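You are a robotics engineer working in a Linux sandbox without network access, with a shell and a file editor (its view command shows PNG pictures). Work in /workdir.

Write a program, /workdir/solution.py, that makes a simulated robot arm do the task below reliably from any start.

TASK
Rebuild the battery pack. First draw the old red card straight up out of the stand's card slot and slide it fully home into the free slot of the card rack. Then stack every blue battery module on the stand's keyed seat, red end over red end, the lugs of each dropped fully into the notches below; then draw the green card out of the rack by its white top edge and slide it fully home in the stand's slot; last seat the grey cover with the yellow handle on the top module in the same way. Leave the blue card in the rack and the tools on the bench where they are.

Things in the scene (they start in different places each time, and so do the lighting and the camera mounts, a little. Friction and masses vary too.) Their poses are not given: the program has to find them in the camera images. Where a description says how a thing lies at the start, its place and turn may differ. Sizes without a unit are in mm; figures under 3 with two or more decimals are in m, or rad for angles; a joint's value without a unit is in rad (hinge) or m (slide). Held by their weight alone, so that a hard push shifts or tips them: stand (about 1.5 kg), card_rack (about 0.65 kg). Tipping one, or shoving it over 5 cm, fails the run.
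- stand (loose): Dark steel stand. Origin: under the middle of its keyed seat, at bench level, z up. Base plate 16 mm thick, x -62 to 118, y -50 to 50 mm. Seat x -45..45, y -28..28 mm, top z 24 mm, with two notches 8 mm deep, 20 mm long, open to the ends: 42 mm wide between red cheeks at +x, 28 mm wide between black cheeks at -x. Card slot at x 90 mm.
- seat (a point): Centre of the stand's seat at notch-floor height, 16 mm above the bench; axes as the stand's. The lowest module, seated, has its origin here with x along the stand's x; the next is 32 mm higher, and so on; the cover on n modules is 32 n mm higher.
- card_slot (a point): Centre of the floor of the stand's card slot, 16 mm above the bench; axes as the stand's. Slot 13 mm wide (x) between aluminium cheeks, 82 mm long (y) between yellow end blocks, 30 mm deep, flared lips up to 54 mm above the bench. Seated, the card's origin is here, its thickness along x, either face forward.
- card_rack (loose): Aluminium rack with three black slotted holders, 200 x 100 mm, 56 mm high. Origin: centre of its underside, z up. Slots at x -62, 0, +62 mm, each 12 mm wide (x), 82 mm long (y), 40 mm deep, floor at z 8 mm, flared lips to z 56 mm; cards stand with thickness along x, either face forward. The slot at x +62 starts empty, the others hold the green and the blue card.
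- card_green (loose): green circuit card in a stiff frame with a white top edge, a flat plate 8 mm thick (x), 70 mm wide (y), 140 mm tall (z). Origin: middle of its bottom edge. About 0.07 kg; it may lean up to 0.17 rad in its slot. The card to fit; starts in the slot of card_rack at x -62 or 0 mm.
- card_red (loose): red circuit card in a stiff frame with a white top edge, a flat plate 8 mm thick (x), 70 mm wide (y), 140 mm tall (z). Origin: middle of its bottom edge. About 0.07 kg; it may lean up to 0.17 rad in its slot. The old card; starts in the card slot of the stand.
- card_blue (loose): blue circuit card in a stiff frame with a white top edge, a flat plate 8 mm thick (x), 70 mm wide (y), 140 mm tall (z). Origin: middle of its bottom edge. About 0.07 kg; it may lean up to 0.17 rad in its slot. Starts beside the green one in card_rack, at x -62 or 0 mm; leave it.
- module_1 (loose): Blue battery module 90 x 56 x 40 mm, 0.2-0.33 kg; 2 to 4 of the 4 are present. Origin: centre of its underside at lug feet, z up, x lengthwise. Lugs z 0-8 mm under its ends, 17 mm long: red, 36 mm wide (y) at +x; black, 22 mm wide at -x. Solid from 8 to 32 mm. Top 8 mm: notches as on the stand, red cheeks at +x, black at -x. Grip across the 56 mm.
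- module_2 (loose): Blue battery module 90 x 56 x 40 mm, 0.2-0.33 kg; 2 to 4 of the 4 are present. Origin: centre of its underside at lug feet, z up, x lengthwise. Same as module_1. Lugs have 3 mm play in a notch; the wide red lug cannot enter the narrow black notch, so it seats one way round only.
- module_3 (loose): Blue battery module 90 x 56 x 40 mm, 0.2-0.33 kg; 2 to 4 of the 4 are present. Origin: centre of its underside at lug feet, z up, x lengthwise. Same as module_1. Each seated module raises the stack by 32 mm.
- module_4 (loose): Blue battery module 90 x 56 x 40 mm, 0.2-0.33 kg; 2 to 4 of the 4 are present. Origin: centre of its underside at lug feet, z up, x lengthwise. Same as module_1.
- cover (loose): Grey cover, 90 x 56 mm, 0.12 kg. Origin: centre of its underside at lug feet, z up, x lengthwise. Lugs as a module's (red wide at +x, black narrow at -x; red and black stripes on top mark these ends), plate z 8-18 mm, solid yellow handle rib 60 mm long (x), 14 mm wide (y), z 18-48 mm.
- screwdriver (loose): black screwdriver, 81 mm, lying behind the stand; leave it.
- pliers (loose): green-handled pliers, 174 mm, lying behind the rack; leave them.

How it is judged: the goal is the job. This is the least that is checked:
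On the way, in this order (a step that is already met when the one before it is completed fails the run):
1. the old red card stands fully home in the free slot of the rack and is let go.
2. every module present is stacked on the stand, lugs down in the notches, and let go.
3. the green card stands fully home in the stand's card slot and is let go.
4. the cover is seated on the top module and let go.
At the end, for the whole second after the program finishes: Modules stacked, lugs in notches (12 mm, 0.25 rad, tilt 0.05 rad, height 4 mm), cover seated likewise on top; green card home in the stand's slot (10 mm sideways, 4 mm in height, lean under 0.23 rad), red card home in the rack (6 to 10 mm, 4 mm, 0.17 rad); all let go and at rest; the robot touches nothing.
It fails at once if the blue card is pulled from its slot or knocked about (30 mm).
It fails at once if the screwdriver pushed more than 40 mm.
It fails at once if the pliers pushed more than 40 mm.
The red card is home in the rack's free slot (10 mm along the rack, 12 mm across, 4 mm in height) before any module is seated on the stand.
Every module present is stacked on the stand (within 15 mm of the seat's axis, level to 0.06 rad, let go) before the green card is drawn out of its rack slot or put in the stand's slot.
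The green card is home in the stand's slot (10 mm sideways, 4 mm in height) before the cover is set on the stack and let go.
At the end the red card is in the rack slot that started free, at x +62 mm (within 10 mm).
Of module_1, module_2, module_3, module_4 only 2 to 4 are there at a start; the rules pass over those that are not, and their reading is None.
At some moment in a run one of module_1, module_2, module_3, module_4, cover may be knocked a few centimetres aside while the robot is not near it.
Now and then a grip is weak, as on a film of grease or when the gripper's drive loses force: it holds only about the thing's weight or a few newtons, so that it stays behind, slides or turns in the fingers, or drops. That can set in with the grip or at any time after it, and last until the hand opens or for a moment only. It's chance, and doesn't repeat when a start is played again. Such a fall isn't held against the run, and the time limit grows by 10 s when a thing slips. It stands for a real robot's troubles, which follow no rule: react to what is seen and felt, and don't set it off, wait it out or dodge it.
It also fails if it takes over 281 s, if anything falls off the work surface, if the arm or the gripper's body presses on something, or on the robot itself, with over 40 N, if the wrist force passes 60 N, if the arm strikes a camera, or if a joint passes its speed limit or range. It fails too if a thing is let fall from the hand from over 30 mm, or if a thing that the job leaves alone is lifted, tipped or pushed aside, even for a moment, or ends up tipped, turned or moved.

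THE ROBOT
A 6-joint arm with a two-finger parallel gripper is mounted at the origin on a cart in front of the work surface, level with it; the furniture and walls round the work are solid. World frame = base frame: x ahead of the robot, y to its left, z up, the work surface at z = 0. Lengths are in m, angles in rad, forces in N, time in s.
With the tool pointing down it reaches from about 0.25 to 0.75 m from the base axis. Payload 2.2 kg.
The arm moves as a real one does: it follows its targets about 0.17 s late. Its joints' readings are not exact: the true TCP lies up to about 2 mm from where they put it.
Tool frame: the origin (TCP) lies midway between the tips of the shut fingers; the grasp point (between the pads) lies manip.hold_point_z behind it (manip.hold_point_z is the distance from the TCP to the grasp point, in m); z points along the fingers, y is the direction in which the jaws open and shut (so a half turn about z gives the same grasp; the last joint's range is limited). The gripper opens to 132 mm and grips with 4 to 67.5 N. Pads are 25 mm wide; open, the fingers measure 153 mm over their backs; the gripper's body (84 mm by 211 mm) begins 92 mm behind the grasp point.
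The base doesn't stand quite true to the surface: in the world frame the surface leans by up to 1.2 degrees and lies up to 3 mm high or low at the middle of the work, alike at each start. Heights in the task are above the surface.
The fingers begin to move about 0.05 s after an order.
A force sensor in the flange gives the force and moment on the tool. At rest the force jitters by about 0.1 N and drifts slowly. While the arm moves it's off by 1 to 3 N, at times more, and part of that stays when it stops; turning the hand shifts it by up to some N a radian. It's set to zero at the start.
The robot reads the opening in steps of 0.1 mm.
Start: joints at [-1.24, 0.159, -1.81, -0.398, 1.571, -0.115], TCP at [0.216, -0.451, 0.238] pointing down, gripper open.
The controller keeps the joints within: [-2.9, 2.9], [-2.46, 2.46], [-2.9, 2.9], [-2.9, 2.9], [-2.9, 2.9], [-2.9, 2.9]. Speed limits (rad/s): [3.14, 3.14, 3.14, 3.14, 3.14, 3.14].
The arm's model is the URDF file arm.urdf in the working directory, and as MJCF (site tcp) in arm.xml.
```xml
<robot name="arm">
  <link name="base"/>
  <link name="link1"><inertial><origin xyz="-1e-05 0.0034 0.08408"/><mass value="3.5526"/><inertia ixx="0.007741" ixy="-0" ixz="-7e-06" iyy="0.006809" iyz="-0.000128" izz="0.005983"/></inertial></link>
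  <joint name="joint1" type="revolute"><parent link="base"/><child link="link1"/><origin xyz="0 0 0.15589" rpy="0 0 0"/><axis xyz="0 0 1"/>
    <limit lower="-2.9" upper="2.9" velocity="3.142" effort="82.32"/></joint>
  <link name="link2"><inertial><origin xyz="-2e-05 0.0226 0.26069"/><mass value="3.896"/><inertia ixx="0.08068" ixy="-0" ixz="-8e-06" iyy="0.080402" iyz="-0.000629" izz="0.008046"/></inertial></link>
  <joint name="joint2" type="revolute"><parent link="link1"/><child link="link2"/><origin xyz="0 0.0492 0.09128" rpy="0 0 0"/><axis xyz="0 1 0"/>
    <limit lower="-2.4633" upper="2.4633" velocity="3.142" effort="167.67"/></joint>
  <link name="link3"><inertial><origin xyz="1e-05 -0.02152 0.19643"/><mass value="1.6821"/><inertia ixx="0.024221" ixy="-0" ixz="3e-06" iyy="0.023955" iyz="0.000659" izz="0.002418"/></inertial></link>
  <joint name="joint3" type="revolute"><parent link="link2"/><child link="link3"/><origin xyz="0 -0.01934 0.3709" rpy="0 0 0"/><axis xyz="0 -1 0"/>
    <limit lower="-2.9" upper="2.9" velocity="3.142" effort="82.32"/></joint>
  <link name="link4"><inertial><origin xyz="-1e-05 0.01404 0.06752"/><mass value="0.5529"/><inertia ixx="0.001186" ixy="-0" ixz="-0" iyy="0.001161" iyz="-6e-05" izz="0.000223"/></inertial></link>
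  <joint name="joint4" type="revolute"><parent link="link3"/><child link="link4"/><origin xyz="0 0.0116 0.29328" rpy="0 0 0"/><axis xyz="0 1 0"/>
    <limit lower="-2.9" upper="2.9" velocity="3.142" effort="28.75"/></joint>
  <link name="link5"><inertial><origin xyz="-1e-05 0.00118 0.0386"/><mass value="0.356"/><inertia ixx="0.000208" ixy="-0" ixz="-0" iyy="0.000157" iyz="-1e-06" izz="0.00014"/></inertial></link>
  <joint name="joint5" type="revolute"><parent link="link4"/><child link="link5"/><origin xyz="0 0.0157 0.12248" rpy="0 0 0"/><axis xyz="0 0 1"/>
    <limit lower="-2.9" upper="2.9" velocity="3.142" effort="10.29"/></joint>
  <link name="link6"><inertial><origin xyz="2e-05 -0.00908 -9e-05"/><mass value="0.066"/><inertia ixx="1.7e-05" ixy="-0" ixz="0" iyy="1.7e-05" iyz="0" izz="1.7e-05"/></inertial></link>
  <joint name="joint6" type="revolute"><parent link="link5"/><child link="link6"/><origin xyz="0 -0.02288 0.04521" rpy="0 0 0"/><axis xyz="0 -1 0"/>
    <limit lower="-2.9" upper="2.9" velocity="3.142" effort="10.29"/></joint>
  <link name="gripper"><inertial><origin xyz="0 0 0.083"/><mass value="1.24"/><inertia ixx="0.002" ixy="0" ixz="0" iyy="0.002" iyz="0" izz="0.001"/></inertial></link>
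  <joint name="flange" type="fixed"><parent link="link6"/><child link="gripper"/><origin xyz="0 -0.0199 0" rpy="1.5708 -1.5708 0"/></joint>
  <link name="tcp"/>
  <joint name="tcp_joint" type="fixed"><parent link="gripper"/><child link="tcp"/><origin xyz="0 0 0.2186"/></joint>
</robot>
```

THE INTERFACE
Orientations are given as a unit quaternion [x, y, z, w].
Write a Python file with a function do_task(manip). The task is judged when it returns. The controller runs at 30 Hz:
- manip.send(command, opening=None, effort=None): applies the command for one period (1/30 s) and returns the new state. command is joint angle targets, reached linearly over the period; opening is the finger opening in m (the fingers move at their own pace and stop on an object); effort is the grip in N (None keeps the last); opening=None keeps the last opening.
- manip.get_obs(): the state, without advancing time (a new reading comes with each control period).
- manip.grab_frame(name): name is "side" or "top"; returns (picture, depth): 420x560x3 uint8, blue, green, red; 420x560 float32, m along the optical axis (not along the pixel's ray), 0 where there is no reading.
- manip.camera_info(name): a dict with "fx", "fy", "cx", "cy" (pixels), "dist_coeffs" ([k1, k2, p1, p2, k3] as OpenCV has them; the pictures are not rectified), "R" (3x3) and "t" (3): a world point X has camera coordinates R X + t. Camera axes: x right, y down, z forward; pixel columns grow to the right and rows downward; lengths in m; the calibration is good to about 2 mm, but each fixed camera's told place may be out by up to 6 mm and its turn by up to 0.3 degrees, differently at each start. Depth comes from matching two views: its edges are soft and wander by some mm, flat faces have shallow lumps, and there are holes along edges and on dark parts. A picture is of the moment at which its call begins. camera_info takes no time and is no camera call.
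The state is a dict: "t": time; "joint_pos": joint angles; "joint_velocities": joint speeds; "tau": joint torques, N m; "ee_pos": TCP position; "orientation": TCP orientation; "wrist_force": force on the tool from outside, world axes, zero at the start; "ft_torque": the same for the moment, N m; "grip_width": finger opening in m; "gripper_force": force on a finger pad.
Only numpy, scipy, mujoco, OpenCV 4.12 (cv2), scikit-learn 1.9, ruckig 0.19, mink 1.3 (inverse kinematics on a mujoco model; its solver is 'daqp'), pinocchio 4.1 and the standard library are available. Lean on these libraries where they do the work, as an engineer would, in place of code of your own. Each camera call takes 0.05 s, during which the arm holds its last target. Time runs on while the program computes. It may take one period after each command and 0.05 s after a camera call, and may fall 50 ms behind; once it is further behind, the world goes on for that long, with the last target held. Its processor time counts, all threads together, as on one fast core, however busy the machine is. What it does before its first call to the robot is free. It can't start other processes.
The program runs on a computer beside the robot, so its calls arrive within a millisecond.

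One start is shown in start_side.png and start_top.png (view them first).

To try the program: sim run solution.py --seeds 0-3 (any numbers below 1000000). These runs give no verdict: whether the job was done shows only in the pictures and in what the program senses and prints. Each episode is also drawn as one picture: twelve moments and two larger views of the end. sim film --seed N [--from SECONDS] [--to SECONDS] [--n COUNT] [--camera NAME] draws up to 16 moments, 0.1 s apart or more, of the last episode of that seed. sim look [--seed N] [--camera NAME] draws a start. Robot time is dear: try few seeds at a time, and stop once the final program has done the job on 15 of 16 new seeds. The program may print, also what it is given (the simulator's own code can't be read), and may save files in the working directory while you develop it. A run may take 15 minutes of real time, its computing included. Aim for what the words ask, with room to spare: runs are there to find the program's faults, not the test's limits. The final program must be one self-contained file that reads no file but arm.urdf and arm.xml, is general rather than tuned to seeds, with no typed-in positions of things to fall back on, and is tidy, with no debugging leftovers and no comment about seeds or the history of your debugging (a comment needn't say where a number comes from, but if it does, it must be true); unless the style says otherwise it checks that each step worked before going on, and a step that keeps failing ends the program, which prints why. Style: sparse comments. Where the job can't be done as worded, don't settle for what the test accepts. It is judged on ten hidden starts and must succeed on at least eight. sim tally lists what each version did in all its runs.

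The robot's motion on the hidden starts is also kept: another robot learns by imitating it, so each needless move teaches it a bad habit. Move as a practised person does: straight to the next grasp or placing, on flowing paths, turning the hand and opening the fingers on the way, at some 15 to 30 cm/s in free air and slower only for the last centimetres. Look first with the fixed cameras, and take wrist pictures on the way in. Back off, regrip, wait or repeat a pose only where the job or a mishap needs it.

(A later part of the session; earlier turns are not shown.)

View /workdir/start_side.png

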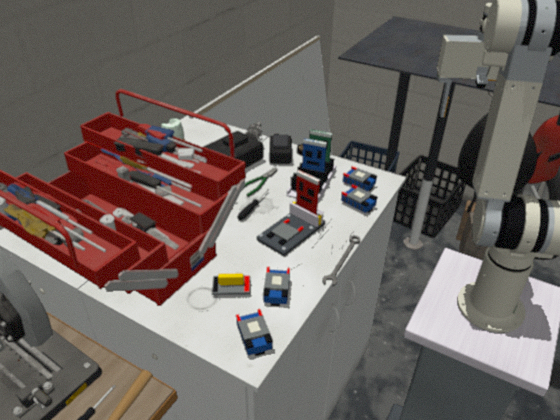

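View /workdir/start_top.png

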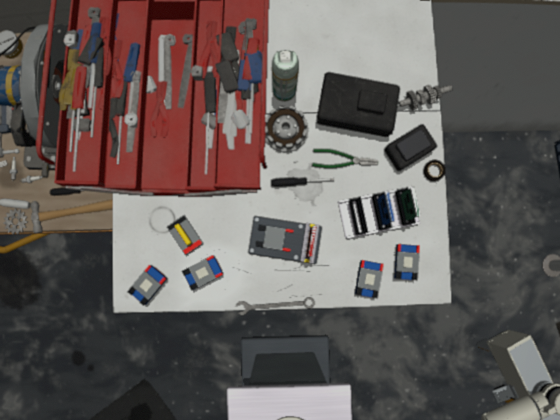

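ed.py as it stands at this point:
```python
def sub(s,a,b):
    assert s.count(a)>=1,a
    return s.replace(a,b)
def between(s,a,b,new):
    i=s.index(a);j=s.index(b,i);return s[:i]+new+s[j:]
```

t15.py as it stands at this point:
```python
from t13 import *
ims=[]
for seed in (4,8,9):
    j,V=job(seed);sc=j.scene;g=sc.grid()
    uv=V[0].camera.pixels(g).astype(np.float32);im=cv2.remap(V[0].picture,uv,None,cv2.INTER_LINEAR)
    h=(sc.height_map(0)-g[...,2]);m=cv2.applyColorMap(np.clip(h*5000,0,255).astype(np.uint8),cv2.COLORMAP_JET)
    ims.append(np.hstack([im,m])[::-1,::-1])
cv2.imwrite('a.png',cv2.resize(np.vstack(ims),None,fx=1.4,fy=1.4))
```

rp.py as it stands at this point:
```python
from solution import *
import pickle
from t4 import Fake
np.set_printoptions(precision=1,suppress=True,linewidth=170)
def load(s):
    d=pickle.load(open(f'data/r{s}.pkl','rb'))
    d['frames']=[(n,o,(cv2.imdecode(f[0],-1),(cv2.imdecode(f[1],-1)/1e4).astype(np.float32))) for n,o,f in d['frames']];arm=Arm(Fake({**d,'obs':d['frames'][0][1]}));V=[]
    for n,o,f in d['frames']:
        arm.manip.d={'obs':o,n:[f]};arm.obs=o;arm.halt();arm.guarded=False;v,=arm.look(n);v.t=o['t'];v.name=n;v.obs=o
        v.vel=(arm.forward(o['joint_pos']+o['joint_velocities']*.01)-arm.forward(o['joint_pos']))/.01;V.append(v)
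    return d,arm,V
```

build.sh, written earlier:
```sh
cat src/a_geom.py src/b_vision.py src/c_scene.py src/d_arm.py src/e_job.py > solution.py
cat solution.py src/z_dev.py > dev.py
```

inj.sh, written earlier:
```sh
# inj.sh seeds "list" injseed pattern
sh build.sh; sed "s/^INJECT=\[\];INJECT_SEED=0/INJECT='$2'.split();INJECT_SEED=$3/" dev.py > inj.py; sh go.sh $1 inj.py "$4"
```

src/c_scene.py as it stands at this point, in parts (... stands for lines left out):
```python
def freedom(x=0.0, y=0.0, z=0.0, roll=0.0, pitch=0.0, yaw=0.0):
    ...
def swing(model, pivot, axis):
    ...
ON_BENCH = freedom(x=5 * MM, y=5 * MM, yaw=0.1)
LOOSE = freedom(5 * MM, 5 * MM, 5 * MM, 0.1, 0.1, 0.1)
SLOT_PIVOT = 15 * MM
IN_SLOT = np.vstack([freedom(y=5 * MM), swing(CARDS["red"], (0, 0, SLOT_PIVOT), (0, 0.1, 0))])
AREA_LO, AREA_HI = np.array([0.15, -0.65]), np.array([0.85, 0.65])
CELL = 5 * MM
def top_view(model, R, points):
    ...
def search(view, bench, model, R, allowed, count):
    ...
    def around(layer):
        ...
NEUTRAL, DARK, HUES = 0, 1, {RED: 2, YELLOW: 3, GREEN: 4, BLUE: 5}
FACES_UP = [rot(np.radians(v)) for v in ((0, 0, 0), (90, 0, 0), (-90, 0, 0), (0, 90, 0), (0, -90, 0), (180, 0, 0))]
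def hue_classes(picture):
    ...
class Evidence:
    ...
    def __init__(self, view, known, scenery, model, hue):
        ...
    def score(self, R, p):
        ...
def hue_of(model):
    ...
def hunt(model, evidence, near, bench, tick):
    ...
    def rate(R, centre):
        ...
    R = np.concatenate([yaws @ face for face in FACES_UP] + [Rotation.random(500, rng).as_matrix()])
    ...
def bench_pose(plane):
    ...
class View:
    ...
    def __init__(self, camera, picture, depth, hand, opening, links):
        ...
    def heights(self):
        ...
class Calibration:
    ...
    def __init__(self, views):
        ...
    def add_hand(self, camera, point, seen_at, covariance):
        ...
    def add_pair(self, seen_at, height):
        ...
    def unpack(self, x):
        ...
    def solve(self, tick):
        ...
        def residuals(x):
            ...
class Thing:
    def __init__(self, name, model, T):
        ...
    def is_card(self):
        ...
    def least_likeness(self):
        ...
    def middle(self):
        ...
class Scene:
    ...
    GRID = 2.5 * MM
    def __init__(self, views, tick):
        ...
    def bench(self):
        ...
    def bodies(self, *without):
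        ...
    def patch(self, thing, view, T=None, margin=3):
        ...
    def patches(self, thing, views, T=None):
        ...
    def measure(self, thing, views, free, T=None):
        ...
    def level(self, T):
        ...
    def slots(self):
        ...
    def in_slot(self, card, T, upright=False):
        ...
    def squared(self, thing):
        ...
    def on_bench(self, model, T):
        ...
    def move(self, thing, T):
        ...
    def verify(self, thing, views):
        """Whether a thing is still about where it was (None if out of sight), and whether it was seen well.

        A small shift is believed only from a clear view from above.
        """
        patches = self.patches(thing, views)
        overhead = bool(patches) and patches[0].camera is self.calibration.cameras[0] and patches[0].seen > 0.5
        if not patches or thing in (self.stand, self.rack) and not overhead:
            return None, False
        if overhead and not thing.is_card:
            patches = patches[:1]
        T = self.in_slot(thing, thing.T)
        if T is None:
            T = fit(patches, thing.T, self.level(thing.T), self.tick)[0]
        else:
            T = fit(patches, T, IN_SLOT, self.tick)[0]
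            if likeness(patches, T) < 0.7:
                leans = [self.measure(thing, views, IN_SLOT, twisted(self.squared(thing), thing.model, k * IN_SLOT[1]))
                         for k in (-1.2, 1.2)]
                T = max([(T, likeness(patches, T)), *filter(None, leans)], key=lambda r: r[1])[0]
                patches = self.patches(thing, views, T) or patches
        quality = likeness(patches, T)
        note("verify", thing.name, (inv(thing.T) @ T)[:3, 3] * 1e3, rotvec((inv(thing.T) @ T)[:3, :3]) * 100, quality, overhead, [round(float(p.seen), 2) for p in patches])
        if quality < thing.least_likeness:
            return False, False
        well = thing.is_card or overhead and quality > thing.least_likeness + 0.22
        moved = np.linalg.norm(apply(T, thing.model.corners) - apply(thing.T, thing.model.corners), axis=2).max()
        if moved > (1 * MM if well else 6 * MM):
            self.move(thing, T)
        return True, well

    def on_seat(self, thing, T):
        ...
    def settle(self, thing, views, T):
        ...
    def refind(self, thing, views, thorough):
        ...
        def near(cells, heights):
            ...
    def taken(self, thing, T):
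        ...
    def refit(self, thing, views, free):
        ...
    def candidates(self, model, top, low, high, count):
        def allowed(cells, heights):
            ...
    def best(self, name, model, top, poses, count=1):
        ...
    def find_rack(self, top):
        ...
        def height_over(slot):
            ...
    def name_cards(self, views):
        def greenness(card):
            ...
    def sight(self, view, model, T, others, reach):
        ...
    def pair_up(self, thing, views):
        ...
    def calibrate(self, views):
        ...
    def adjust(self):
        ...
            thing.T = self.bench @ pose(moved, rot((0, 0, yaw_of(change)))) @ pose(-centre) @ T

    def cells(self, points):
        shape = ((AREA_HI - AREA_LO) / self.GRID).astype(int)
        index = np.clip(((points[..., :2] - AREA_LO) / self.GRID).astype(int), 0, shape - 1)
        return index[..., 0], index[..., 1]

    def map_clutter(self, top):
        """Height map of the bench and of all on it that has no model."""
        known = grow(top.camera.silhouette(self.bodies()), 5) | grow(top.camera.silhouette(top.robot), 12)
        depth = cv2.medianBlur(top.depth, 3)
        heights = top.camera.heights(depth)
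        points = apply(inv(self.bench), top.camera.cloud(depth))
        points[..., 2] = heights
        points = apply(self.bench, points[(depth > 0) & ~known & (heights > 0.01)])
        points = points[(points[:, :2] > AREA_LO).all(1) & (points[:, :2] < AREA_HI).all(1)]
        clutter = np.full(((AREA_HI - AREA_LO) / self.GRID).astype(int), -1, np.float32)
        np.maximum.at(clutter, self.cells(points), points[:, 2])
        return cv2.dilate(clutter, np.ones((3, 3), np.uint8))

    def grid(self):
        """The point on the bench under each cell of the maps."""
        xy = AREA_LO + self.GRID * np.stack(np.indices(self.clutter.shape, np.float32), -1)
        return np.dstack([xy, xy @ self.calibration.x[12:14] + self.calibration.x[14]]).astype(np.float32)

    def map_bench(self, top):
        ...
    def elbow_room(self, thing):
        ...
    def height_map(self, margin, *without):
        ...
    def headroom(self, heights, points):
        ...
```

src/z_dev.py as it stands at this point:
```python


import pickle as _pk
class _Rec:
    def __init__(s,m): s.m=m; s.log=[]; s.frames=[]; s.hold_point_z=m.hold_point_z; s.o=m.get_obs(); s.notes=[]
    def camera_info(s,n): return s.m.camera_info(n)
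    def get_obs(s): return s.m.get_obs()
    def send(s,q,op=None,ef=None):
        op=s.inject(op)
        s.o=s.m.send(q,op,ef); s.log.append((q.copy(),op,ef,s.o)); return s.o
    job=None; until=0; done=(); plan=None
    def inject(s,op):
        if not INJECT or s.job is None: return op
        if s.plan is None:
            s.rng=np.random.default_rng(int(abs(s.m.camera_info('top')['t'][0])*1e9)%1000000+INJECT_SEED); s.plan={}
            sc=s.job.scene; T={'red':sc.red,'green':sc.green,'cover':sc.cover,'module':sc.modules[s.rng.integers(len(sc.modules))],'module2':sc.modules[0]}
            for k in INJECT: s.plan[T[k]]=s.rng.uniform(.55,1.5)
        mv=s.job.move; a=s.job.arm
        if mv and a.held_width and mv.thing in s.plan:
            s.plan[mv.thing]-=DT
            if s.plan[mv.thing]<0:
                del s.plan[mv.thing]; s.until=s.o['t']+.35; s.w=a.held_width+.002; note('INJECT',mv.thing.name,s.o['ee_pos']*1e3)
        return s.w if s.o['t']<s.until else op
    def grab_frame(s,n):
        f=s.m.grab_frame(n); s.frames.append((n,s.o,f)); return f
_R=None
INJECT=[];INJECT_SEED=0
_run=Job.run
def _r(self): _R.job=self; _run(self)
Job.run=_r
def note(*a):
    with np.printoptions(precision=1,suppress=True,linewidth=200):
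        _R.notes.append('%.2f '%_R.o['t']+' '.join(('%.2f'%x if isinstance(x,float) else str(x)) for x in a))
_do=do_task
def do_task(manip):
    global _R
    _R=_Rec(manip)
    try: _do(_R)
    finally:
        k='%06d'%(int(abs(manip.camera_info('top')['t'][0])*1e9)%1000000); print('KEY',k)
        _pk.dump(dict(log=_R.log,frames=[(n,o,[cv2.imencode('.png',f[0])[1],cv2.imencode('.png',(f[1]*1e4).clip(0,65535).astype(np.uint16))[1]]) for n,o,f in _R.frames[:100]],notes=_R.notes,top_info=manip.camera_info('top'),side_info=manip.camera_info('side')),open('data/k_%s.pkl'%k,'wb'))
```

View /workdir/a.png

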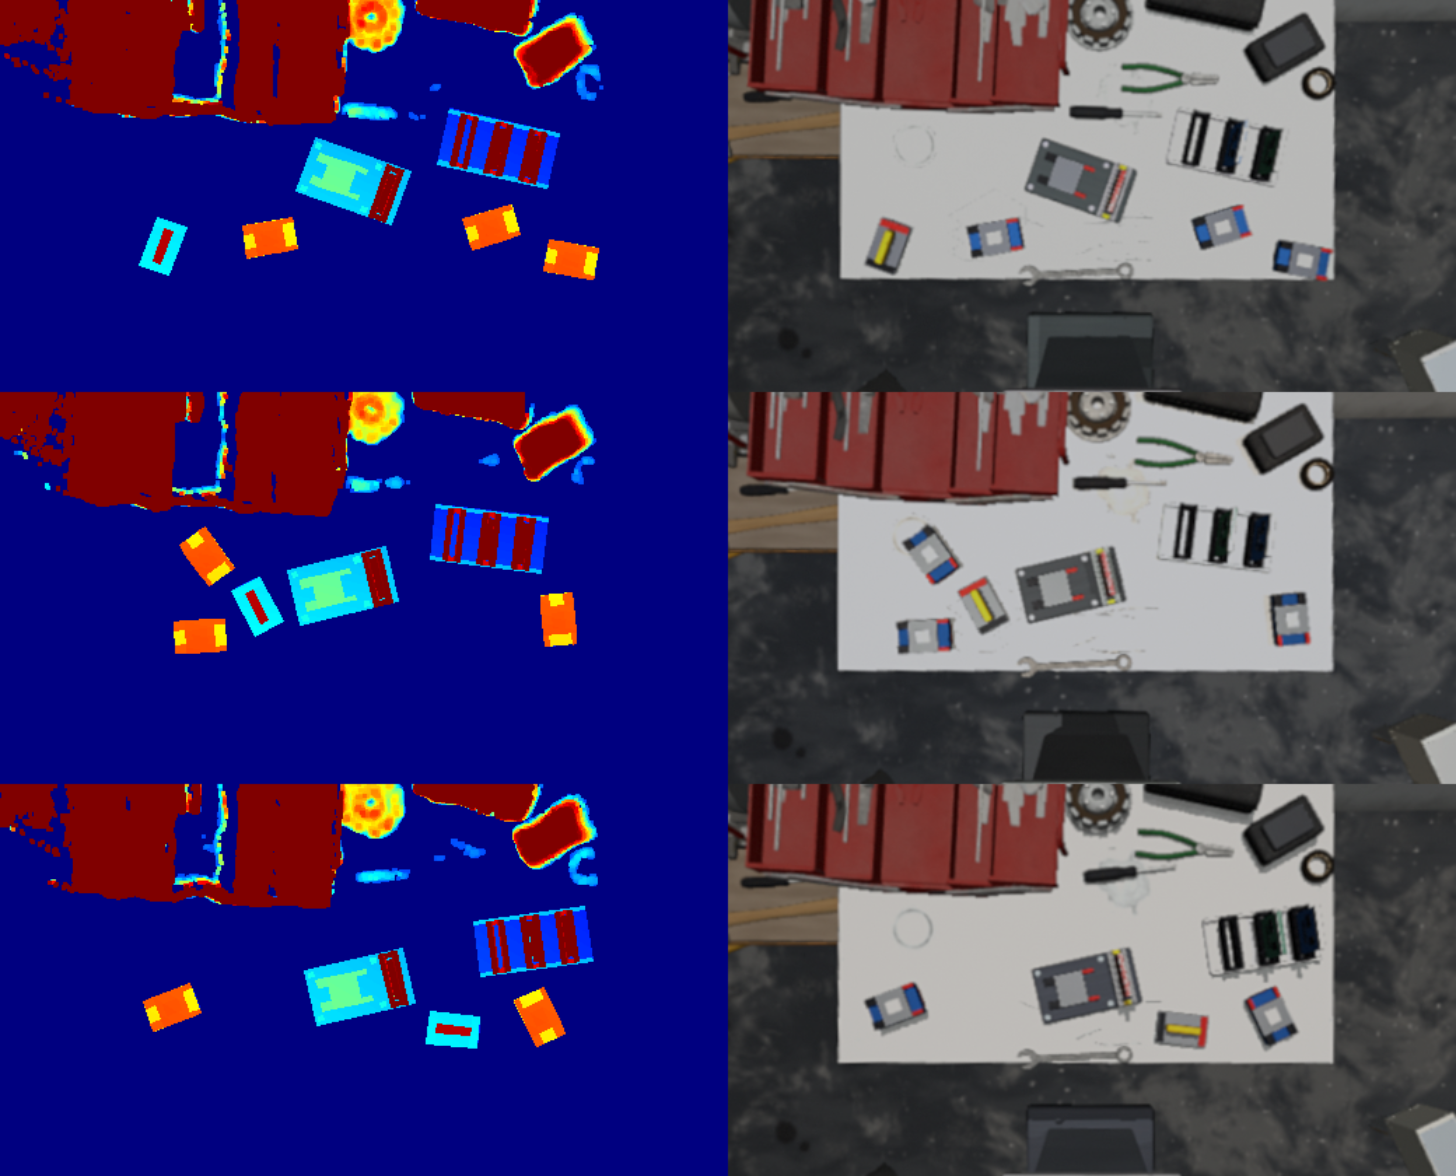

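```bash
cd /workdir && python - <<'P'
from ed import *
s=open('src/c_scene.py').read()
s=between(s,'    def map_clutter(','        points = points[(points[:, :2] > AREA_LO)','''    def map_clutter(self, top):
        """Height map of all that has no model; tools too flat for the depth show as darker than the bench."""
        things = top.camera.silhouette(self.bodies())
        known = grow(things, 5) | grow(top.camera.silhouette(top.robot), 12)
        depth = cv2.medianBlur(top.depth, 3)
        heights = top.camera.heights(depth)
        level = np.abs(heights) <= 0.01
        brightness = top.picture.mean(2)
        flat = level & (brightness < 0.8 * np.median(brightness[level])) & ~grow(things, 9)
        points = apply(inv(self.bench), top.camera.cloud(depth))
        points[..., 2] = np.where(flat, 6 * MM, heights)
        points = apply(self.bench, points[(depth > 0) & ~known & (flat | (heights > 0.01))])
''')
open('src/c_scene.py','w').write(s)
P
sh build.sh; export OMP_NUM_THREADS=1; python t15.py; python t13.py | tail -4
```

View /workdir/a.png

```text
red [((3, 'FAIL0'), 3), ((3, 0), 4), ((3, 1), 13), ((4, 'FAIL0'), 1), ((4, 0), 2), ((4, 1), 19)]
green [((3, 0), 4), ((3, 1), 14), ((4, 0), 6), ((4, 1), 18)]
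module [((1, 1), 4), ((1, 2), 3), ((2, 1), 4), ((2, 2), 3), ((3, 'FAIL0'), 1), ((3, 1), 8), ((3, 2), 1), ((4, 'FAIL0'), 1), ((4, 1), 8), ((4, 2), 4), ((5, 2), 4), ((5, 3), 1)]
cover [((1, 1), 1), ((1, 2), 4), ((2, 1), 1), ((2, 2), 8), ((2, 3), 1), ((3, 1), 8), ((3, 2), 5), ((4, 1), 4), ((4, 2), 5), ((5, 'LOOP'), 5)]
```

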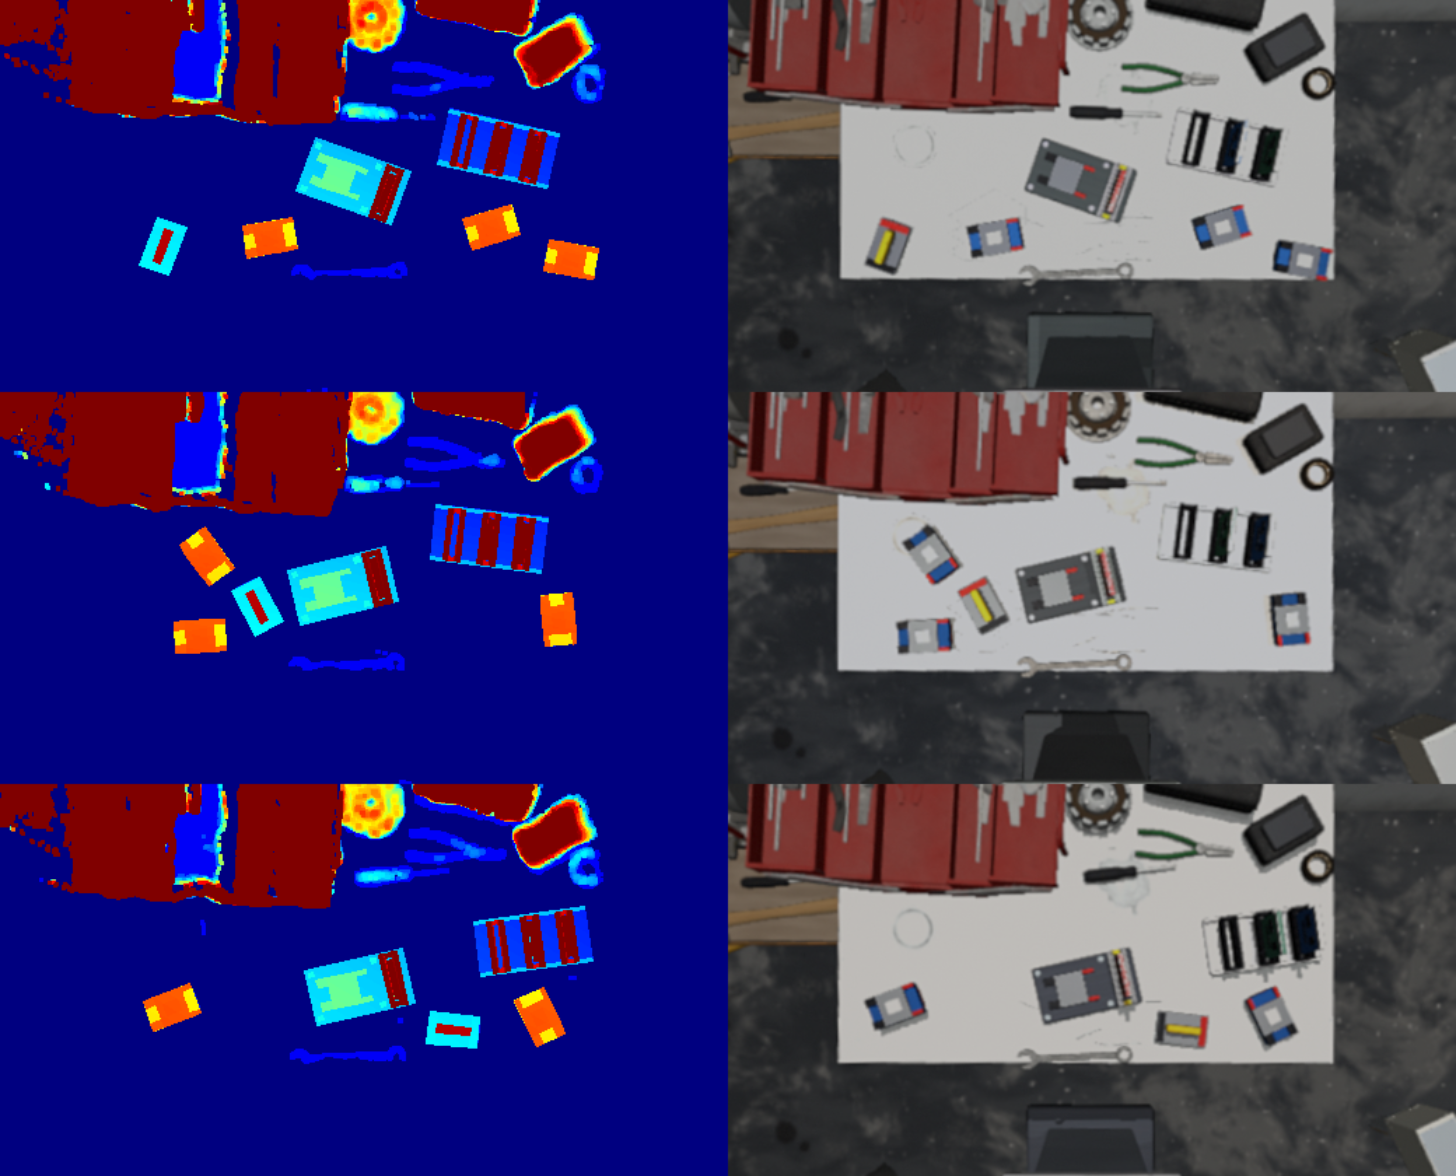

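```bash
cd /workdir && sh inj.sh 11-13 "module green cover" 1 '^\S+ (touch|refind|plan|grip|INJECT)'
```

```text

seed 11: ran (66.43 s, 4.72 s of it while the program computed)
  peaks (forces smoothed over 0.04 s; joint_speed as a share of its limit): {'wrist_N': 7.22, 'joint_speed': 0.68}
    10.8 s: the grip is lost
    40.6 s: the grip is lost
    55.0 s: the grip is lost
    59.8 s: the grip is weak
    The pack is rebuilt.
0.12 plan red card 8 0 34 [ 497.5 -101.7  131.8 -377.   -13.8    8.3] False
4.10 grip red card 7.88 25.98 [-1.2 -0.2  4.1]
7.03 touch red card -0.59 [ 0.3 -0.2  3.7] [23.8 -1.5  0.1] [-0.2 -0.7 -0.6]
7.15 plan module 56 0 80 [ 447.  -185.9   10.1   19.6  -13.3   -5.1] False
9.33 grip module 56.00 25.89 [-1.9  1.2  4.9]
10.33 INJECT module [ 477.9 -118.    84.8]
12.67 refind module True [(0.62, 0.01, [525.0, -73.0, -2.0]), (0.06, 0.12, [508.0, -57.0, 76.0]), (0.87, 0.74, [514.0, -93.0, 42.0]), (0.88, 0.7, [514.0, -93.0, 41.0]), (0.88, 0.69, [515.0, -93.0, 41.0])]
12.67 plan module 56 0 80 [  514.4   -80.8    49.  -1309.4   -19.1  -466.4] True
16.82 grip module 55.88 41.58 [ 0.   1.2 -1.5]
19.37 touch module -0.32 [-0.4  1.2  1.8] [-47.8  -9.2  -4. ] [-0.2  0.3 -0.3]
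21.05 refind module True [(0.96, 0.01, [470.0, -220.0, -1.0]), (0.96, 0.01, [470.0, -220.0, -1.0]), (0.96, 0.01, [470.0, -220.0, -1.0]), (0.68, 0.01, [470.0, -220.0, -1.0])]
21.05 plan module 56 0 80 [ 469.6 -220.    10.6 -401.5  -13.4    0.6] False
23.80 grip module 55.88 25.99 [-1.6  0.5 -0.1]
26.15 touch module 0.49 [-1.1 -1.3  3. ] [-2.8  6.6  0.4] [-0.1  0.5  0.5]
26.27 plan module 56 0 80 [  472.1   245.9     8.4 -1577.     -4.7    12.6] False
26.68 refind module False [(0.97, 0.01, [481.0, -293.0, -1.0]), (-0.01, 0.15, [426.0, -304.0, -3.0])]
28.62 grip module 55.88 25.99 [-2.6 -0.1  3.2]
31.10 touch module -0.60 [ 0.8 -0.1  2.8] [-13.  -11.4  -0.6] [-0.1  0.4 -0.6]
31.22 plan module 56 0 80 [ 480.6 -292.7   11.2 -730.2  -12.2    5.4] False
33.63 grip module 55.88 25.94 [-0.9  0.9  3.5]
36.08 touch module 0.51 [ 0.2 -1.4  2.6] [-3.8  5.5  0.3] [-0.1  0.3  0.5]
36.20 plan green card 8 0 32 [ 597.1 -362.2  126.2 -238.7  -13.5    0.4] False
38.82 grip green card 7.88 26.00 [ 0.  -0.1  2. ]
40.08 INJECT green card [ 557.6 -267.5  287.6]
42.37 refind green card True [(0.14, 0.05, [527.0, -165.0, 125.0]), (0.93, 1.57, [483.0, -290.0, 4.0]), (0.93, 1.57, [483.0, -290.0, 4.0]), (0.64, 1.57, [505.0, -155.0, 4.0])]
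42.37 plan green card 70 3 94 [ 500.4 -186.5    7.  1396.2  525.5  -15.6] False
46.22 grip green card 68.88 41.55 [ 0.3 -0.1  0. ]
50.02 touch green card 1.98 [ 3.  -0.6  1.4] [-20.5   7.4   9.2] [0.3 0.3 2. ]
50.13 plan cover 14 0 38 [438.7 354.7  18.3  93.6 -12.8  -5.4] False
53.62 grip cover 13.88 25.98 [-0.7  1.2  0.7]
54.48 INJECT cover [462.  269.   93.2]
56.77 refind cover True [(0.97, 0.01, [484.0, 236.0, -3.0]), (-0.32, 0.14, [485.0, 152.0, 111.0]), (0.97, 0.01, [484.0, 236.0, -3.0]), (0.97, 0.01, [484.0, 236.0, -3.0]), (0.75, 0.01, [484.0, 236.0, -3.0])]
56.77 plan cover 14 0 38 [483.6 236.4  19.3 667.5  -7.9 -11.8] False
59.60 grip cover 13.88 26.00 [-0.6 -1.3  2.2]
60.43 grip cover 13.88 26.00 [-0.1 -0.1 -0.5]
62.98 touch cover -0.68 [ 0.2 -0.2  2.4] [-16.2 -13.2  -2.9] [-0.   0.4 -0.7]
seed 12: ran (69.67 s, 5.23 s of it while the program computed)
  peaks (forces smoothed over 0.04 s; joint_speed as a share of its limit): {'wrist_N': 6.74, 'joint_speed': 0.72}
    21.6 s: the grip is lost
    33.9 s: the grip is lost
    56.4 s: the grip is lost
    The pack is rebuilt.
0.12 plan red card 8 0 32 [ 458.1  -14.2  129.5 -257.   -15.4    1.4] False
4.22 grip red card 7.88 25.98 [-0.8  0.1  4.2]
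7.25 touch red card -0.88 [-0.2 -1.   3.8] [11.4 -0.5 -2.4] [-0.1 -0.4 -0.9]
7.37 plan module 56 0 80 [ 433.6 -188.8    9.8 -229.5  -15.    -1.8] False
9.55 grip module 55.88 25.97 [-2.8  1.1  6.7]
11.93 touch module 0.67 [-0.5 -0.8  3.1] [-24.2  -6.5   5.5] [-0.1  0.2  0.7]
12.05 plan module 56 0 80 [479.7 230.4   8.3 -16.7 -14.1  -5. ] False
14.50 grip module 55.88 25.96 [-2.3 -0.7  5. ]
16.52 touch module 2.84 [ 0.2 -0.7  1.8] [-17.6  -5.7   2.1] [-0.1 -0.1  2.8]
16.63 plan module 56 0 80 [ 488.  -370.9   11.6 1732.4    6.7  -13. ] False
19.82 grip module 55.88 25.94 [-1.5  0.3  4.4]
21.08 INJECT module [ 485.5 -171.8   98.3]
23.32 refind module True [(0.91, 0.19, [494.0, -93.0, 5.0]), (0.01, 0.16, [488.0, -31.0, 103.0]), (0.92, 0.21, [493.0, -92.0, 7.0]), (0.66, 0.22, [493.0, -91.0, 7.0])]
23.32 plan module 56 0 80 [ 492.4  -96.8   18.5 1371.9   47.4   -7.6] False
27.07 grip module 55.88 41.55 [-0.8 -0.1  0.3]
29.48 touch module 1.50 [-0.4 -1.7  3.5] [-28.2   5.6  -1.5] [-0.1  0.2  1.5]
29.60 plan green card 8 0 34 [ 583.6 -294.9  125.9 -246.7  -14.8    5.8] False
32.38 grip green card 7.88 25.95 [0.1 0.5 0.8]
33.38 INJECT green card [ 562.3 -254.9  260.2]
35.60 refind green card True [(0.01, 0.16, [516.0, -162.0, 139.0]), (0.95, 1.58, [481.0, -183.0, 3.0]), (0.95, 1.58, [481.0, -183.0, 3.0]), (0.65, 1.56, [382.0, -87.0, 1.0])]
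35.60 plan green card 70 3 94 [ 405.  -110.5   -0.8 -762.4  -13.2    6.6] True
39.35 grip green card 69.50 41.60 [0.1 0.2 0.4]
42.72 touch green card -0.41 [-0.5 -0.6  3.7] [-33.7   3.7   2.9] [ 0.3  0.7 -0.4]
44.47 refind green card True [(0.95, 1.57, [451.0, -179.0, 3.0]), (0.95, 1.57, [451.0, -179.0, 3.0]), (0.95, 1.57, [451.0, -179.0, 3.0]), (0.64, 1.5, [451.0, -316.0, -5.0])]
44.47 plan green card 70 3 94 [ 450.9 -283.8    9.  1581.8 -780.9  -20. ] False
48.21 grip green card 68.50 41.60 [-0.1  0.3 -0.1]
52.27 touch green card 0.56 [-1.  -0.3  1.9] [-17.5  19.7 -12.5] [-0.1  0.   0.6]
52.39 plan cover 14 0 38 [ 434.1  338.5   17.8 1700.     6.3  -13.6] False
55.11 grip cover 13.88 25.98 [-1.7 -0.5  4.1]
55.88 INJECT cover [444.6 283.3  94.9]
58.11 refind cover True [(0.97, 0.01, [485.0, 276.0, -3.0]), (-0.07, 0.15, [464.0, 177.0, 135.0]), (0.97, 0.01, [485.0, 276.0, -3.0]), (0.7, 0.01, [485.0, 276.0, -3.0])]
58.11 plan cover 14 0 38 [ 484.2  276.    19.  1253.6   -0.3  -14.9] False
60.95 grip cover 13.88 25.96 [-0.1 -0.3 -0.9]
63.30 touch cover -0.48 [ 1.4 -1.2  2.9] [-28.5  -9.8   2.5] [-0.   0.1 -0.5]
64.74 refind blue card False [(-0.04, 0.04, [597.0, -234.0, 9.0])]
65.91 refind blue card True [(0.75, 0.09, [601.0, -235.0, 9.0]), (0.71, 3.01, [606.0, -224.0, 146.0]), (0.62, 0.06, [599.0, -223.0, 24.0]), (0.7, 0.25, [589.0, -245.0, 32.0])]
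seed 13: ran (63.18 s, 4.73 s of it while the program computed)
  peaks (forces smoothed over 0.04 s; joint_speed as a share of its limit): {'wrist_N': 11.6, 'joint_speed': 0.61}
    16.9 s: the grip is lost
    44.4 s: the grip is lost
    57.7 s: the grip is lost
    Stopped: the cover cannot be found
seed 11 drawn, picture: /workdir/pics/film_45_11.png
seed 12 drawn, picture: /workdir/pics/film_45_12.png
seed 13 drawn, picture: /workdir/pics/film_45_13.png
3 run
0.12 plan red card 8 0 34 [ 488.8  -84.5  129.6 -189.6  -14.5    7.7] False
4.06 grip red card 7.88 26.00 [-0.4 -0.2  4.9]
7.03 touch red card -0.88 [-1.   0.2  3.3] [22.6  0.3 -0.7] [-0.1 -0.4 -0.9]
7.14 plan module 56 0 80 [ 414.6  249.2    7.  -416.3  -14.4    3. ] False
10.46 grip module 55.88 25.98 [-1.1 -1.7  3.8]
12.94 touch module -0.51 [-0.5  0.3  5.2] [-28.5  -2.1   0.8] [-0.1  1.4 -0.5]
13.06 plan module 56 0 80 [ 487.6  374.9    7.5 -233.4  -15.1    0.2] False
15.78 grip module 55.88 25.99 [-0.7 -1.9  2.3]
16.48 INJECT module [489.2 326.5  55.4]
18.76 refind module True [(0.14, 0.13, [499.0, 195.0, 66.0]), (0.93, 1.58, [453.0, 266.0, 24.0]), (0.62, 1.58, [453.0, 266.0, 24.0])]
18.76 plan module 90 4 114 [  442.3   248.9    17.8 -2136.4     5.2    14.1] True
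22.51 grip module 89.88 41.59 [-0.4  0.2  0.8]
24.69 touch module -0.02 [ 1.8 -1.   3.1] [-21.1 -12.2  -1. ] [-0.5  0.9 -0. ]
26.41 refind module True [(0.93, 1.57, [454.0, 269.0, 24.0]), (0.93, 1.57, [454.0, 269.0, 24.0]), (0.62, 1.57, [454.0, 269.0, 24.0])]
26.41 plan module 90 4 114 [  453.9   253.1    19.8 -1593.5   782.8    20.8] True
30.07 grip module 89.88 41.58 [ 0.2 -0.7  0.5]
32.72 touch module 2.11 [-2.  -2.   6.2] [-55.2 -58.3 -31.5] [-1.1  1.1  2.1]
34.43 refind module True [(0.96, 0.01, [461.0, 252.0, -4.0]), (0.96, 0.01, [461.0, 252.0, -4.0]), (0.96, 0.01, [461.0, 252.0, -4.0]), (0.62, 0.11, [460.0, 255.0, -3.0])]
34.43 plan module 56 0 80 [460.9 252.5   8.2  -0.7 -14.7  -3. ] False
37.12 grip module 55.88 25.96 [-1.2 -1.9  1.5]
39.64 touch module -0.35 [-1.1 -0.8  5.1] [-49.   -1.7   1.1] [-0.   0.5 -0.4]
39.76 plan green card 8 0 34 [ 577.4 -361.4  124.8 -300.8  -14.9    8.8] False
42.51 grip green card 7.88 25.95 [-0.7 -0.1  2.2]
43.91 INJECT green card [ 534.9 -234.3  283.6]
46.16 refind green card True [(0.33, 0.05, [504.0, -145.0, 110.0]), (0.95, 1.08, [501.0, -205.0, 3.0]), (0.95, 1.08, [501.0, -205.0, 3.0]), (0.57, 2.08, [527.0, -86.0, 68.0])]
46.16 plan green card 70 3 94 [ 515.3 -141.5   40.1 1350.8  560.1   -5.1] False
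49.86 grip green card 69.50 41.56 [-0.3  0.2 -0. ]
53.36 touch green card 2.33 [ 2.4 -1.9  4.6] [-42.9  -6.9   9.6] [-0.1  0.4  2.3]
53.48 plan cover 14 0 38 [ 444.2 -210.    19.6 -641.9  -13.9    6.5] False
56.26 grip cover 13.88 25.91 [-0.9  1.5  4.3]
57.26 INJECT cover [ 459.7 -152.5  173.8]
59.49 refind cover True [(-0.08, 0.07, [490.0, -52.0, 168.0])]
60.60 refind cover True [(-0.09, 0.06, [490.0, -52.0, 168.0])]
```

```bash
cd /workdir && cat > t16.py <<'P'
from rp import *
d,arm,V=load(13);a=np.hstack([v.picture for v in V[-2:]])
d,arm,V=load(12);b=np.hstack([v.picture for v in V[-6:-4]])
print([n for n in d['notes'] if 'blue' in n])
cv2.imwrite('a.png',cv2.resize(np.vstack([a,b]),None,fx=1.5,fy=1.5,interpolation=cv2.INTER_CUBIC))
P
python t16.py
```

View /workdir/a.png

```text
['23.32 verify blue card [ 0.1 -0.2 -0. ] [ 0.  -0.3  0.1] 0.93 True [0.73, 0.54]', '35.60 verify blue card [-1.3 -0.6  0.8] [-0.   9.4  0.1] 0.80 True [0.61, 0.49]', '44.47 verify blue card [ 0.1 -0.4 -0.7] [ 0.  -0.4 -0. ] 0.82 True [0.61, 0.49]', '58.11 verify blue card [ 0.1 -0.2 -0.7] [ 0.  -0.3 -0. ] 0.78 True [0.61, 0.49]', '64.45 verify blue card [3.2 1.6 0.3] [  0.  -21.8  -0. ] 0.52 True [0.79]', '64.74 refind blue card False [(-0.04, 0.04, [597.0, -234.0, 9.0])]', '65.91 refind blue card True [(0.75, 0.09, [601.0, -235.0, 9.0]), (0.71, 3.01, [606.0, -224.0, 146.0]), (0.62, 0.06, [599.0, -223.0, 24.0]), (0.7, 0.25, [589.0, -245.0, 32.0])]', '67.18 verify blue card [ 0.   0.3 -0. ] [ 0.  -0.2 -0. ] 0.73 True [0.6, 0.48]']
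```

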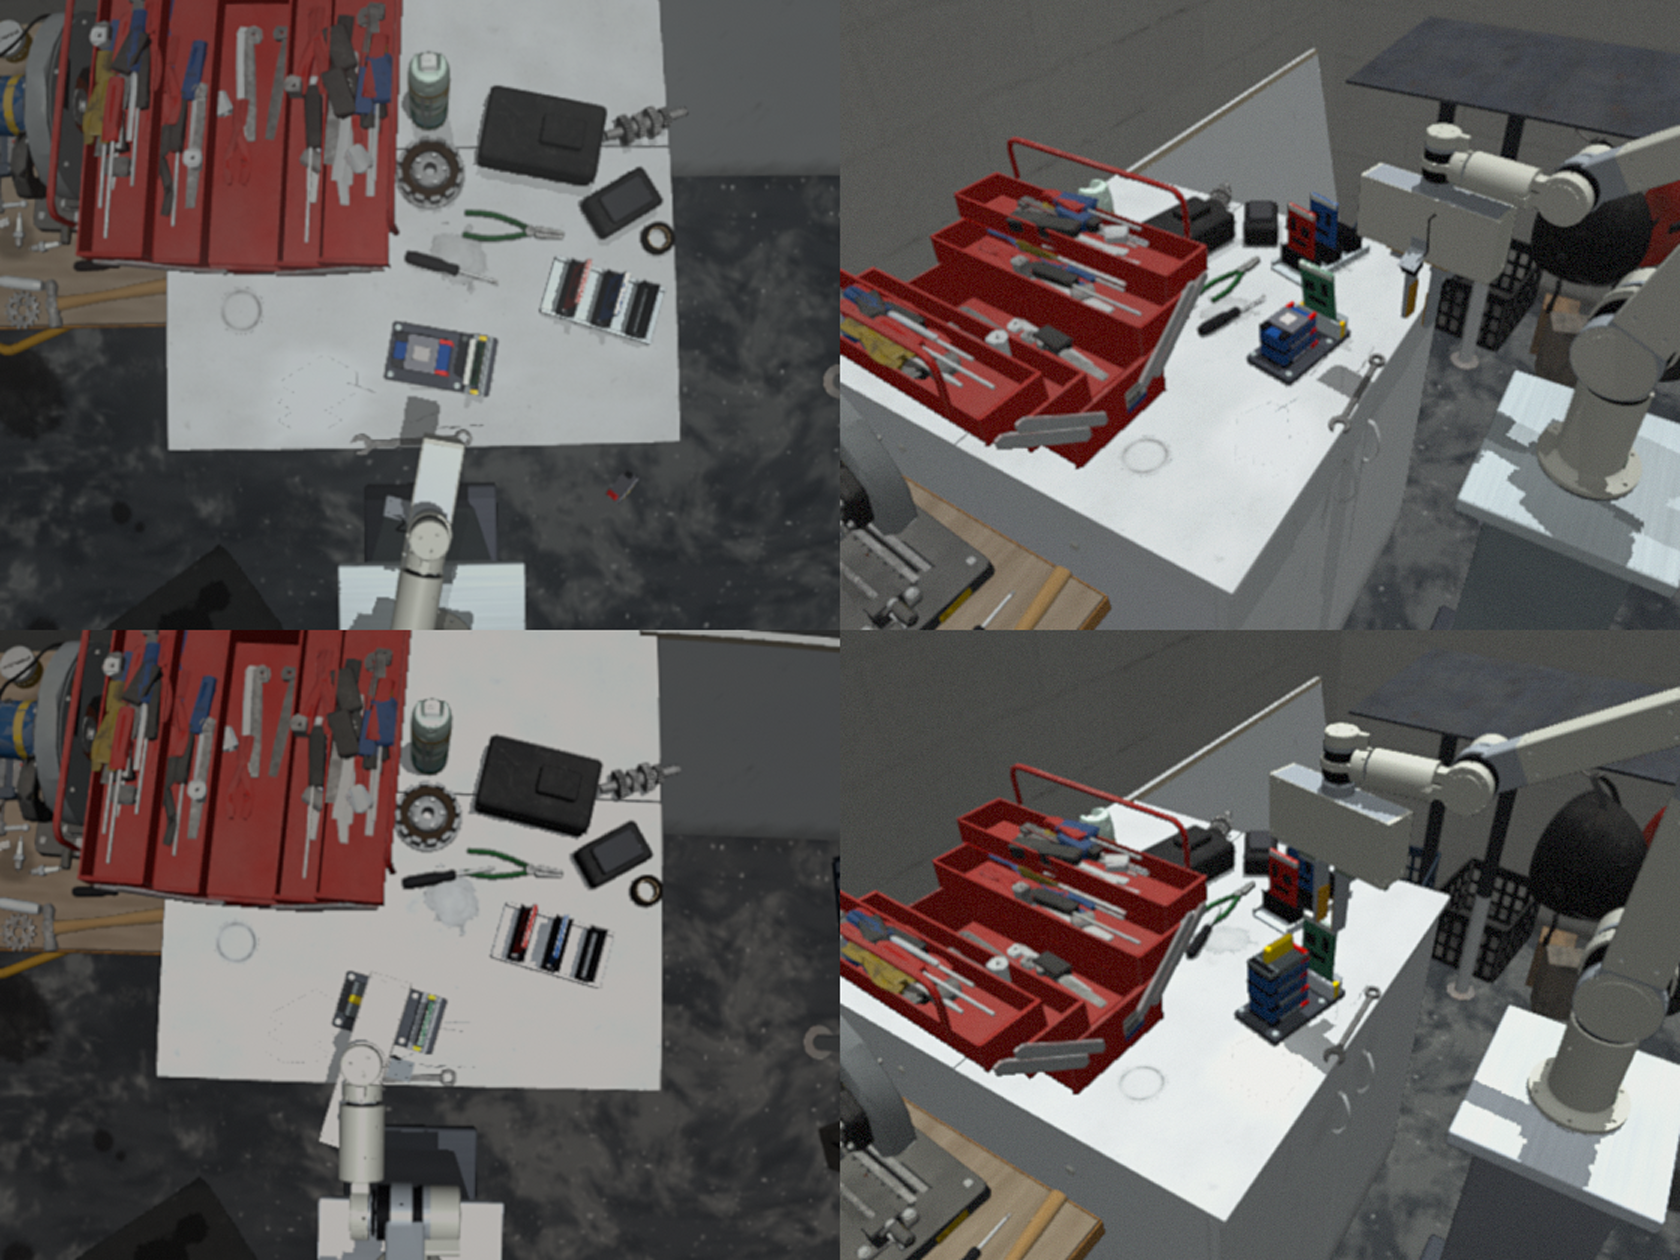

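```bash
cd /workdir && python - <<'P'
from ed import *
s=open('src/c_scene.py').read()
s=sub(s,'''        if quality < thing.least_likeness:
            return False, False
''','''        edge_on = thing.is_card and tilt(T) < 0.3 and patches[-1].camera is self.calibration.cameras[0]
        if quality < thing.least_likeness + 0.15 * edge_on:
            return (None if edge_on and quality > 0.3 else False), False
''')
open('src/c_scene.py','w').write(s)
s=open('src/z_dev.py').read()
s=sub(s,"        s.o=s.m.send(q,op,ef); s.log","        op=s.grease(op)\n        s.o=s.m.send(q,op,ef)\n        if s.fake: s.o=dict(s.o,gripper_force=26.,grip_width=s.fake)\n        s.log")
s=sub(s,"    def inject(s,op):\n        if not INJECT or","""    fake=0;gp=None;cur=None;after=0
    def grease(s,op):
        if INJECT[:1]!=['grease'] or s.job is None: return op
        if s.gp is None:
            s.rng=np.random.default_rng(int(abs(s.m.camera_info('top')['t'][0])*1e9)%1000000+INJECT_SEED); sc=s.job.scene
            s.gp={t:s.rng.choice([.003,.006,.009,.012,.016,.034]) for t in (sc.red,sc.green,sc.cover,*sc.modules)}
        mv=s.job.move; a=s.job.arm
        if mv and a.held_width and mv.thing in s.gp:
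            s.cur=s.gp.pop(mv.thing); s.fake=a.held_width; note('INJECT',mv.thing.name,s.cur*1e3)
        if s.cur:
            if s.o['ee_pos'][2]-a.gripped_at[2,3]<s.cur-.003 or s.after==0 and not a.lifted and s.o['ee_pos'][2]-a.gripped_at[2,3]<.0005: return s.fake+.0004
            s.after+=1
            if s.after>3: s.cur=None;s.fake=0;s.after=0
        return op
    def inject(s,op):
        if not INJECT or INJECT[0]=='grease' or""")
open('src/z_dev.py','w').write(s)
P
sh inj.sh 12-13 "grease" 1 '^\S+ (touch|refind|inhand|INJECT)'
```

```text

seed 12: ran (58.43 s, 4.89 s of it while the program computed)
  peaks (forces smoothed over 0.04 s; joint_speed as a share of its limit): {'wrist_N': 28.26, 'joint_speed': 0.65}
    4.7 s: the grip is lost
    12.6 s: the grip is lost
    40.6 s: the hand ran into something
    The pack is rebuilt.
4.05 INJECT red card 16.00
5.13 refind red card False [(0.87, 0.02, [460.0, -14.0, 13.0])]
7.78 inhand [0.  2.  1.1] [ 0.8 -0.   0. ] 0.93 0.95
9.68 touch red card -0.87 [-0.4 -0.7  3. ] [15.3 -2.5 -1.5] [-0.1 -0.4 -0.9]
11.98 INJECT module 16.00
13.03 refind module False [(0.82, 0.01, [433.0, -166.0, -2.0]), (0.47, 0.23, [431.0, -172.0, -4.0])]
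14.37 refind module True [(0.95, 0.01, [433.0, -165.0, -2.0]), (0.35, 0.31, [431.0, -174.0, -4.0]), (0.95, 0.01, [433.0, -165.0, -2.0]), (0.67, 0.01, [433.0, -165.0, -2.0])]
17.95 inhand [4.6 0.  6.1] [ -0. -15.   0.] 0.82 0.90
19.25 touch module 0.59 [-1.2 -2.1  4.9] [-35.7 -14.3   4.3] [-0.1  0.2  0.6]
21.82 INJECT module 12.00
22.97 inhand [ -1.3  -0.  -17.1] [-0.  -2.3 -0. ] -0.12 0.80
24.47 touch module 4.29 [-0.6 -1.1  4.9] [-26.3   2.1  -1. ] [-0.1  0.5  4.3]
25.98 refind module True [(0.96, 0.01, [488.0, 75.0, 46.0]), (0.96, 0.01, [488.0, 75.0, 46.0]), (0.69, 0.01, [488.0, 75.0, 46.0])]
29.43 INJECT module 9.00
31.44 inhand [  1.4  -0.  -14.9] [-0.  -1.5  0. ] 0.36 0.85
32.98 touch module 3.21 [ 0.4 -1.9  3.7] [-45.6 -28.6  -1.4] [-0.2  0.1  3.2]
34.52 refind module True [(0.96, 0.01, [487.0, 73.0, 78.0]), (0.96, 0.01, [487.0, 73.0, 78.0]), (0.69, 0.01, [487.0, 74.0, 78.0])]
37.98 INJECT green card 9.00
39.94 inhand [  0.   -1.9 -17.1] [0.2 0.  0. ] 0.56 0.84
40.91 inhand [0.  2.6 1.4] [2.8 0.  0. ] 0.69 0.77
42.41 touch green card 31.27 [-0.4 -1.2  3.8] [-3.4 17.8  1.3] [-0.1  0.1 31.3]
44.81 touch green card 1.47 [-0.  -0.7  3.6] [-18.6   8.6  -0.4] [-2.1  0.3  1.5]
46.23 refind green card True [(0.82, 0.04, [461.0, -14.0, 14.0]), (0.83, 0.03, [461.0, -14.0, 14.0]), (0.84, 0.03, [460.0, -14.0, 14.0]), (0.8, 0.04, [462.0, -14.0, 14.0])]
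49.42 INJECT cover 6.00
50.83 inhand [  1.3   0.  -10.7] [-0.   4.1 -0. ] 0.53 0.91
53.17 touch cover -6.56 [-0.   0.2 -6.6]
54.72 refind cover True [(0.97, 0.01, [486.0, 77.0, 110.0]), (0.97, 0.01, [486.0, 77.0, 110.0]), (0.94, 0.09, [488.0, 77.0, 110.0]), (0.78, 0.31, [483.0, 82.0, 107.0])]
seed 13: ran (46.03 s, 4.32 s of it while the program computed)
  peaks (forces smoothed over 0.04 s; joint_speed as a share of its limit): {'wrist_N': 21.31, 'joint_speed': 0.6}
    38.1 s: the grip is lost
    The pack is rebuilt.
seed 12 drawn, picture: /workdir/pics/film_47_12.png
seed 13 drawn, picture: /workdir/pics/film_47_13.png
2 run
3.83 INJECT red card 3.00
4.90 inhand [ 0.   5.5 -5.6] [ 2.2 -0.  -0. ] 0.85 0.96
8.10 touch red card 1.61 [-0.6  1.5  2.4] [23.9 -7.6  1.3] [-0.2 -0.   1.6]
9.78 refind red card True [(0.84, 0.02, [615.0, -243.0, 7.0]), (0.85, 0.02, [617.0, -243.0, 7.0]), (0.85, 0.02, [617.0, -243.0, 7.0]), (0.68, 3.1, [613.0, -241.0, 149.0])]
13.14 INJECT module 12.00
14.39 inhand [  0.1   0.  -15.7] [ 0.  -0.1 -0. ] 0.57 0.87
15.89 touch module 3.47 [-0.9 -2.5  7.3] [-79.7   9.2   1.8] [-0.   0.3  3.5]
17.51 refind module True [(0.89, 0.11, [512.0, 3.0, 7.0]), (0.97, 0.01, [508.0, 5.0, 13.0]), (0.97, 0.01, [508.0, 5.0, 13.0]), (0.68, 0.01, [508.0, 5.0, 13.0])]
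20.97 INJECT module 6.00
22.38 inhand [ 3.5  0.  -7.2] [-0.  -5.3 -0. ] 0.70 0.83
23.85 touch module 4.29 [ 0.3 -0.2  3.2] [-26.3 -11.4  -2.2] [-0.   0.1  4.3]
25.47 refind module True [(0.09, 0.01, [496.0, -65.0, -3.0]), (0.95, 0.05, [504.0, 8.0, 47.0]), (0.97, 0.01, [506.0, 7.0, 45.0]), (0.68, 0.01, [506.0, 7.0, 45.0])]
29.03 INJECT green card 9.00
30.70 inhand [ 0.  -3.2 -4.8] [-3. -0.  0.] 0.65 0.70
31.33 touch green card 47.68 [-1.8 -0.   6.8] [-4.8 26.5  2.8] [ 4.5  2.2 47.6]
33.23 touch green card 17.56 [-1.9 -7.5 13.9] [-134.3   11.6    0.3] [-2.   0.2 17.6]
34.78 refind green card True [(0.91, 0.02, [495.0, -85.0, 13.0]), (0.91, 0.02, [495.0, -85.0, 13.0]), (0.91, 0.02, [495.0, -85.0, 13.0])]
37.49 INJECT cover 16.00
38.54 refind cover False [(0.93, 0.02, [446.0, -209.0, -3.0])]
41.44 inhand [-1.6  0.  -0.4] [-0.   7.3  0. ] 0.86 0.90
42.77 touch cover 0.11 [-0.7 -1.1  2.2] [-26.5  -6.3   0.9] [-0.   0.   0.1]
```

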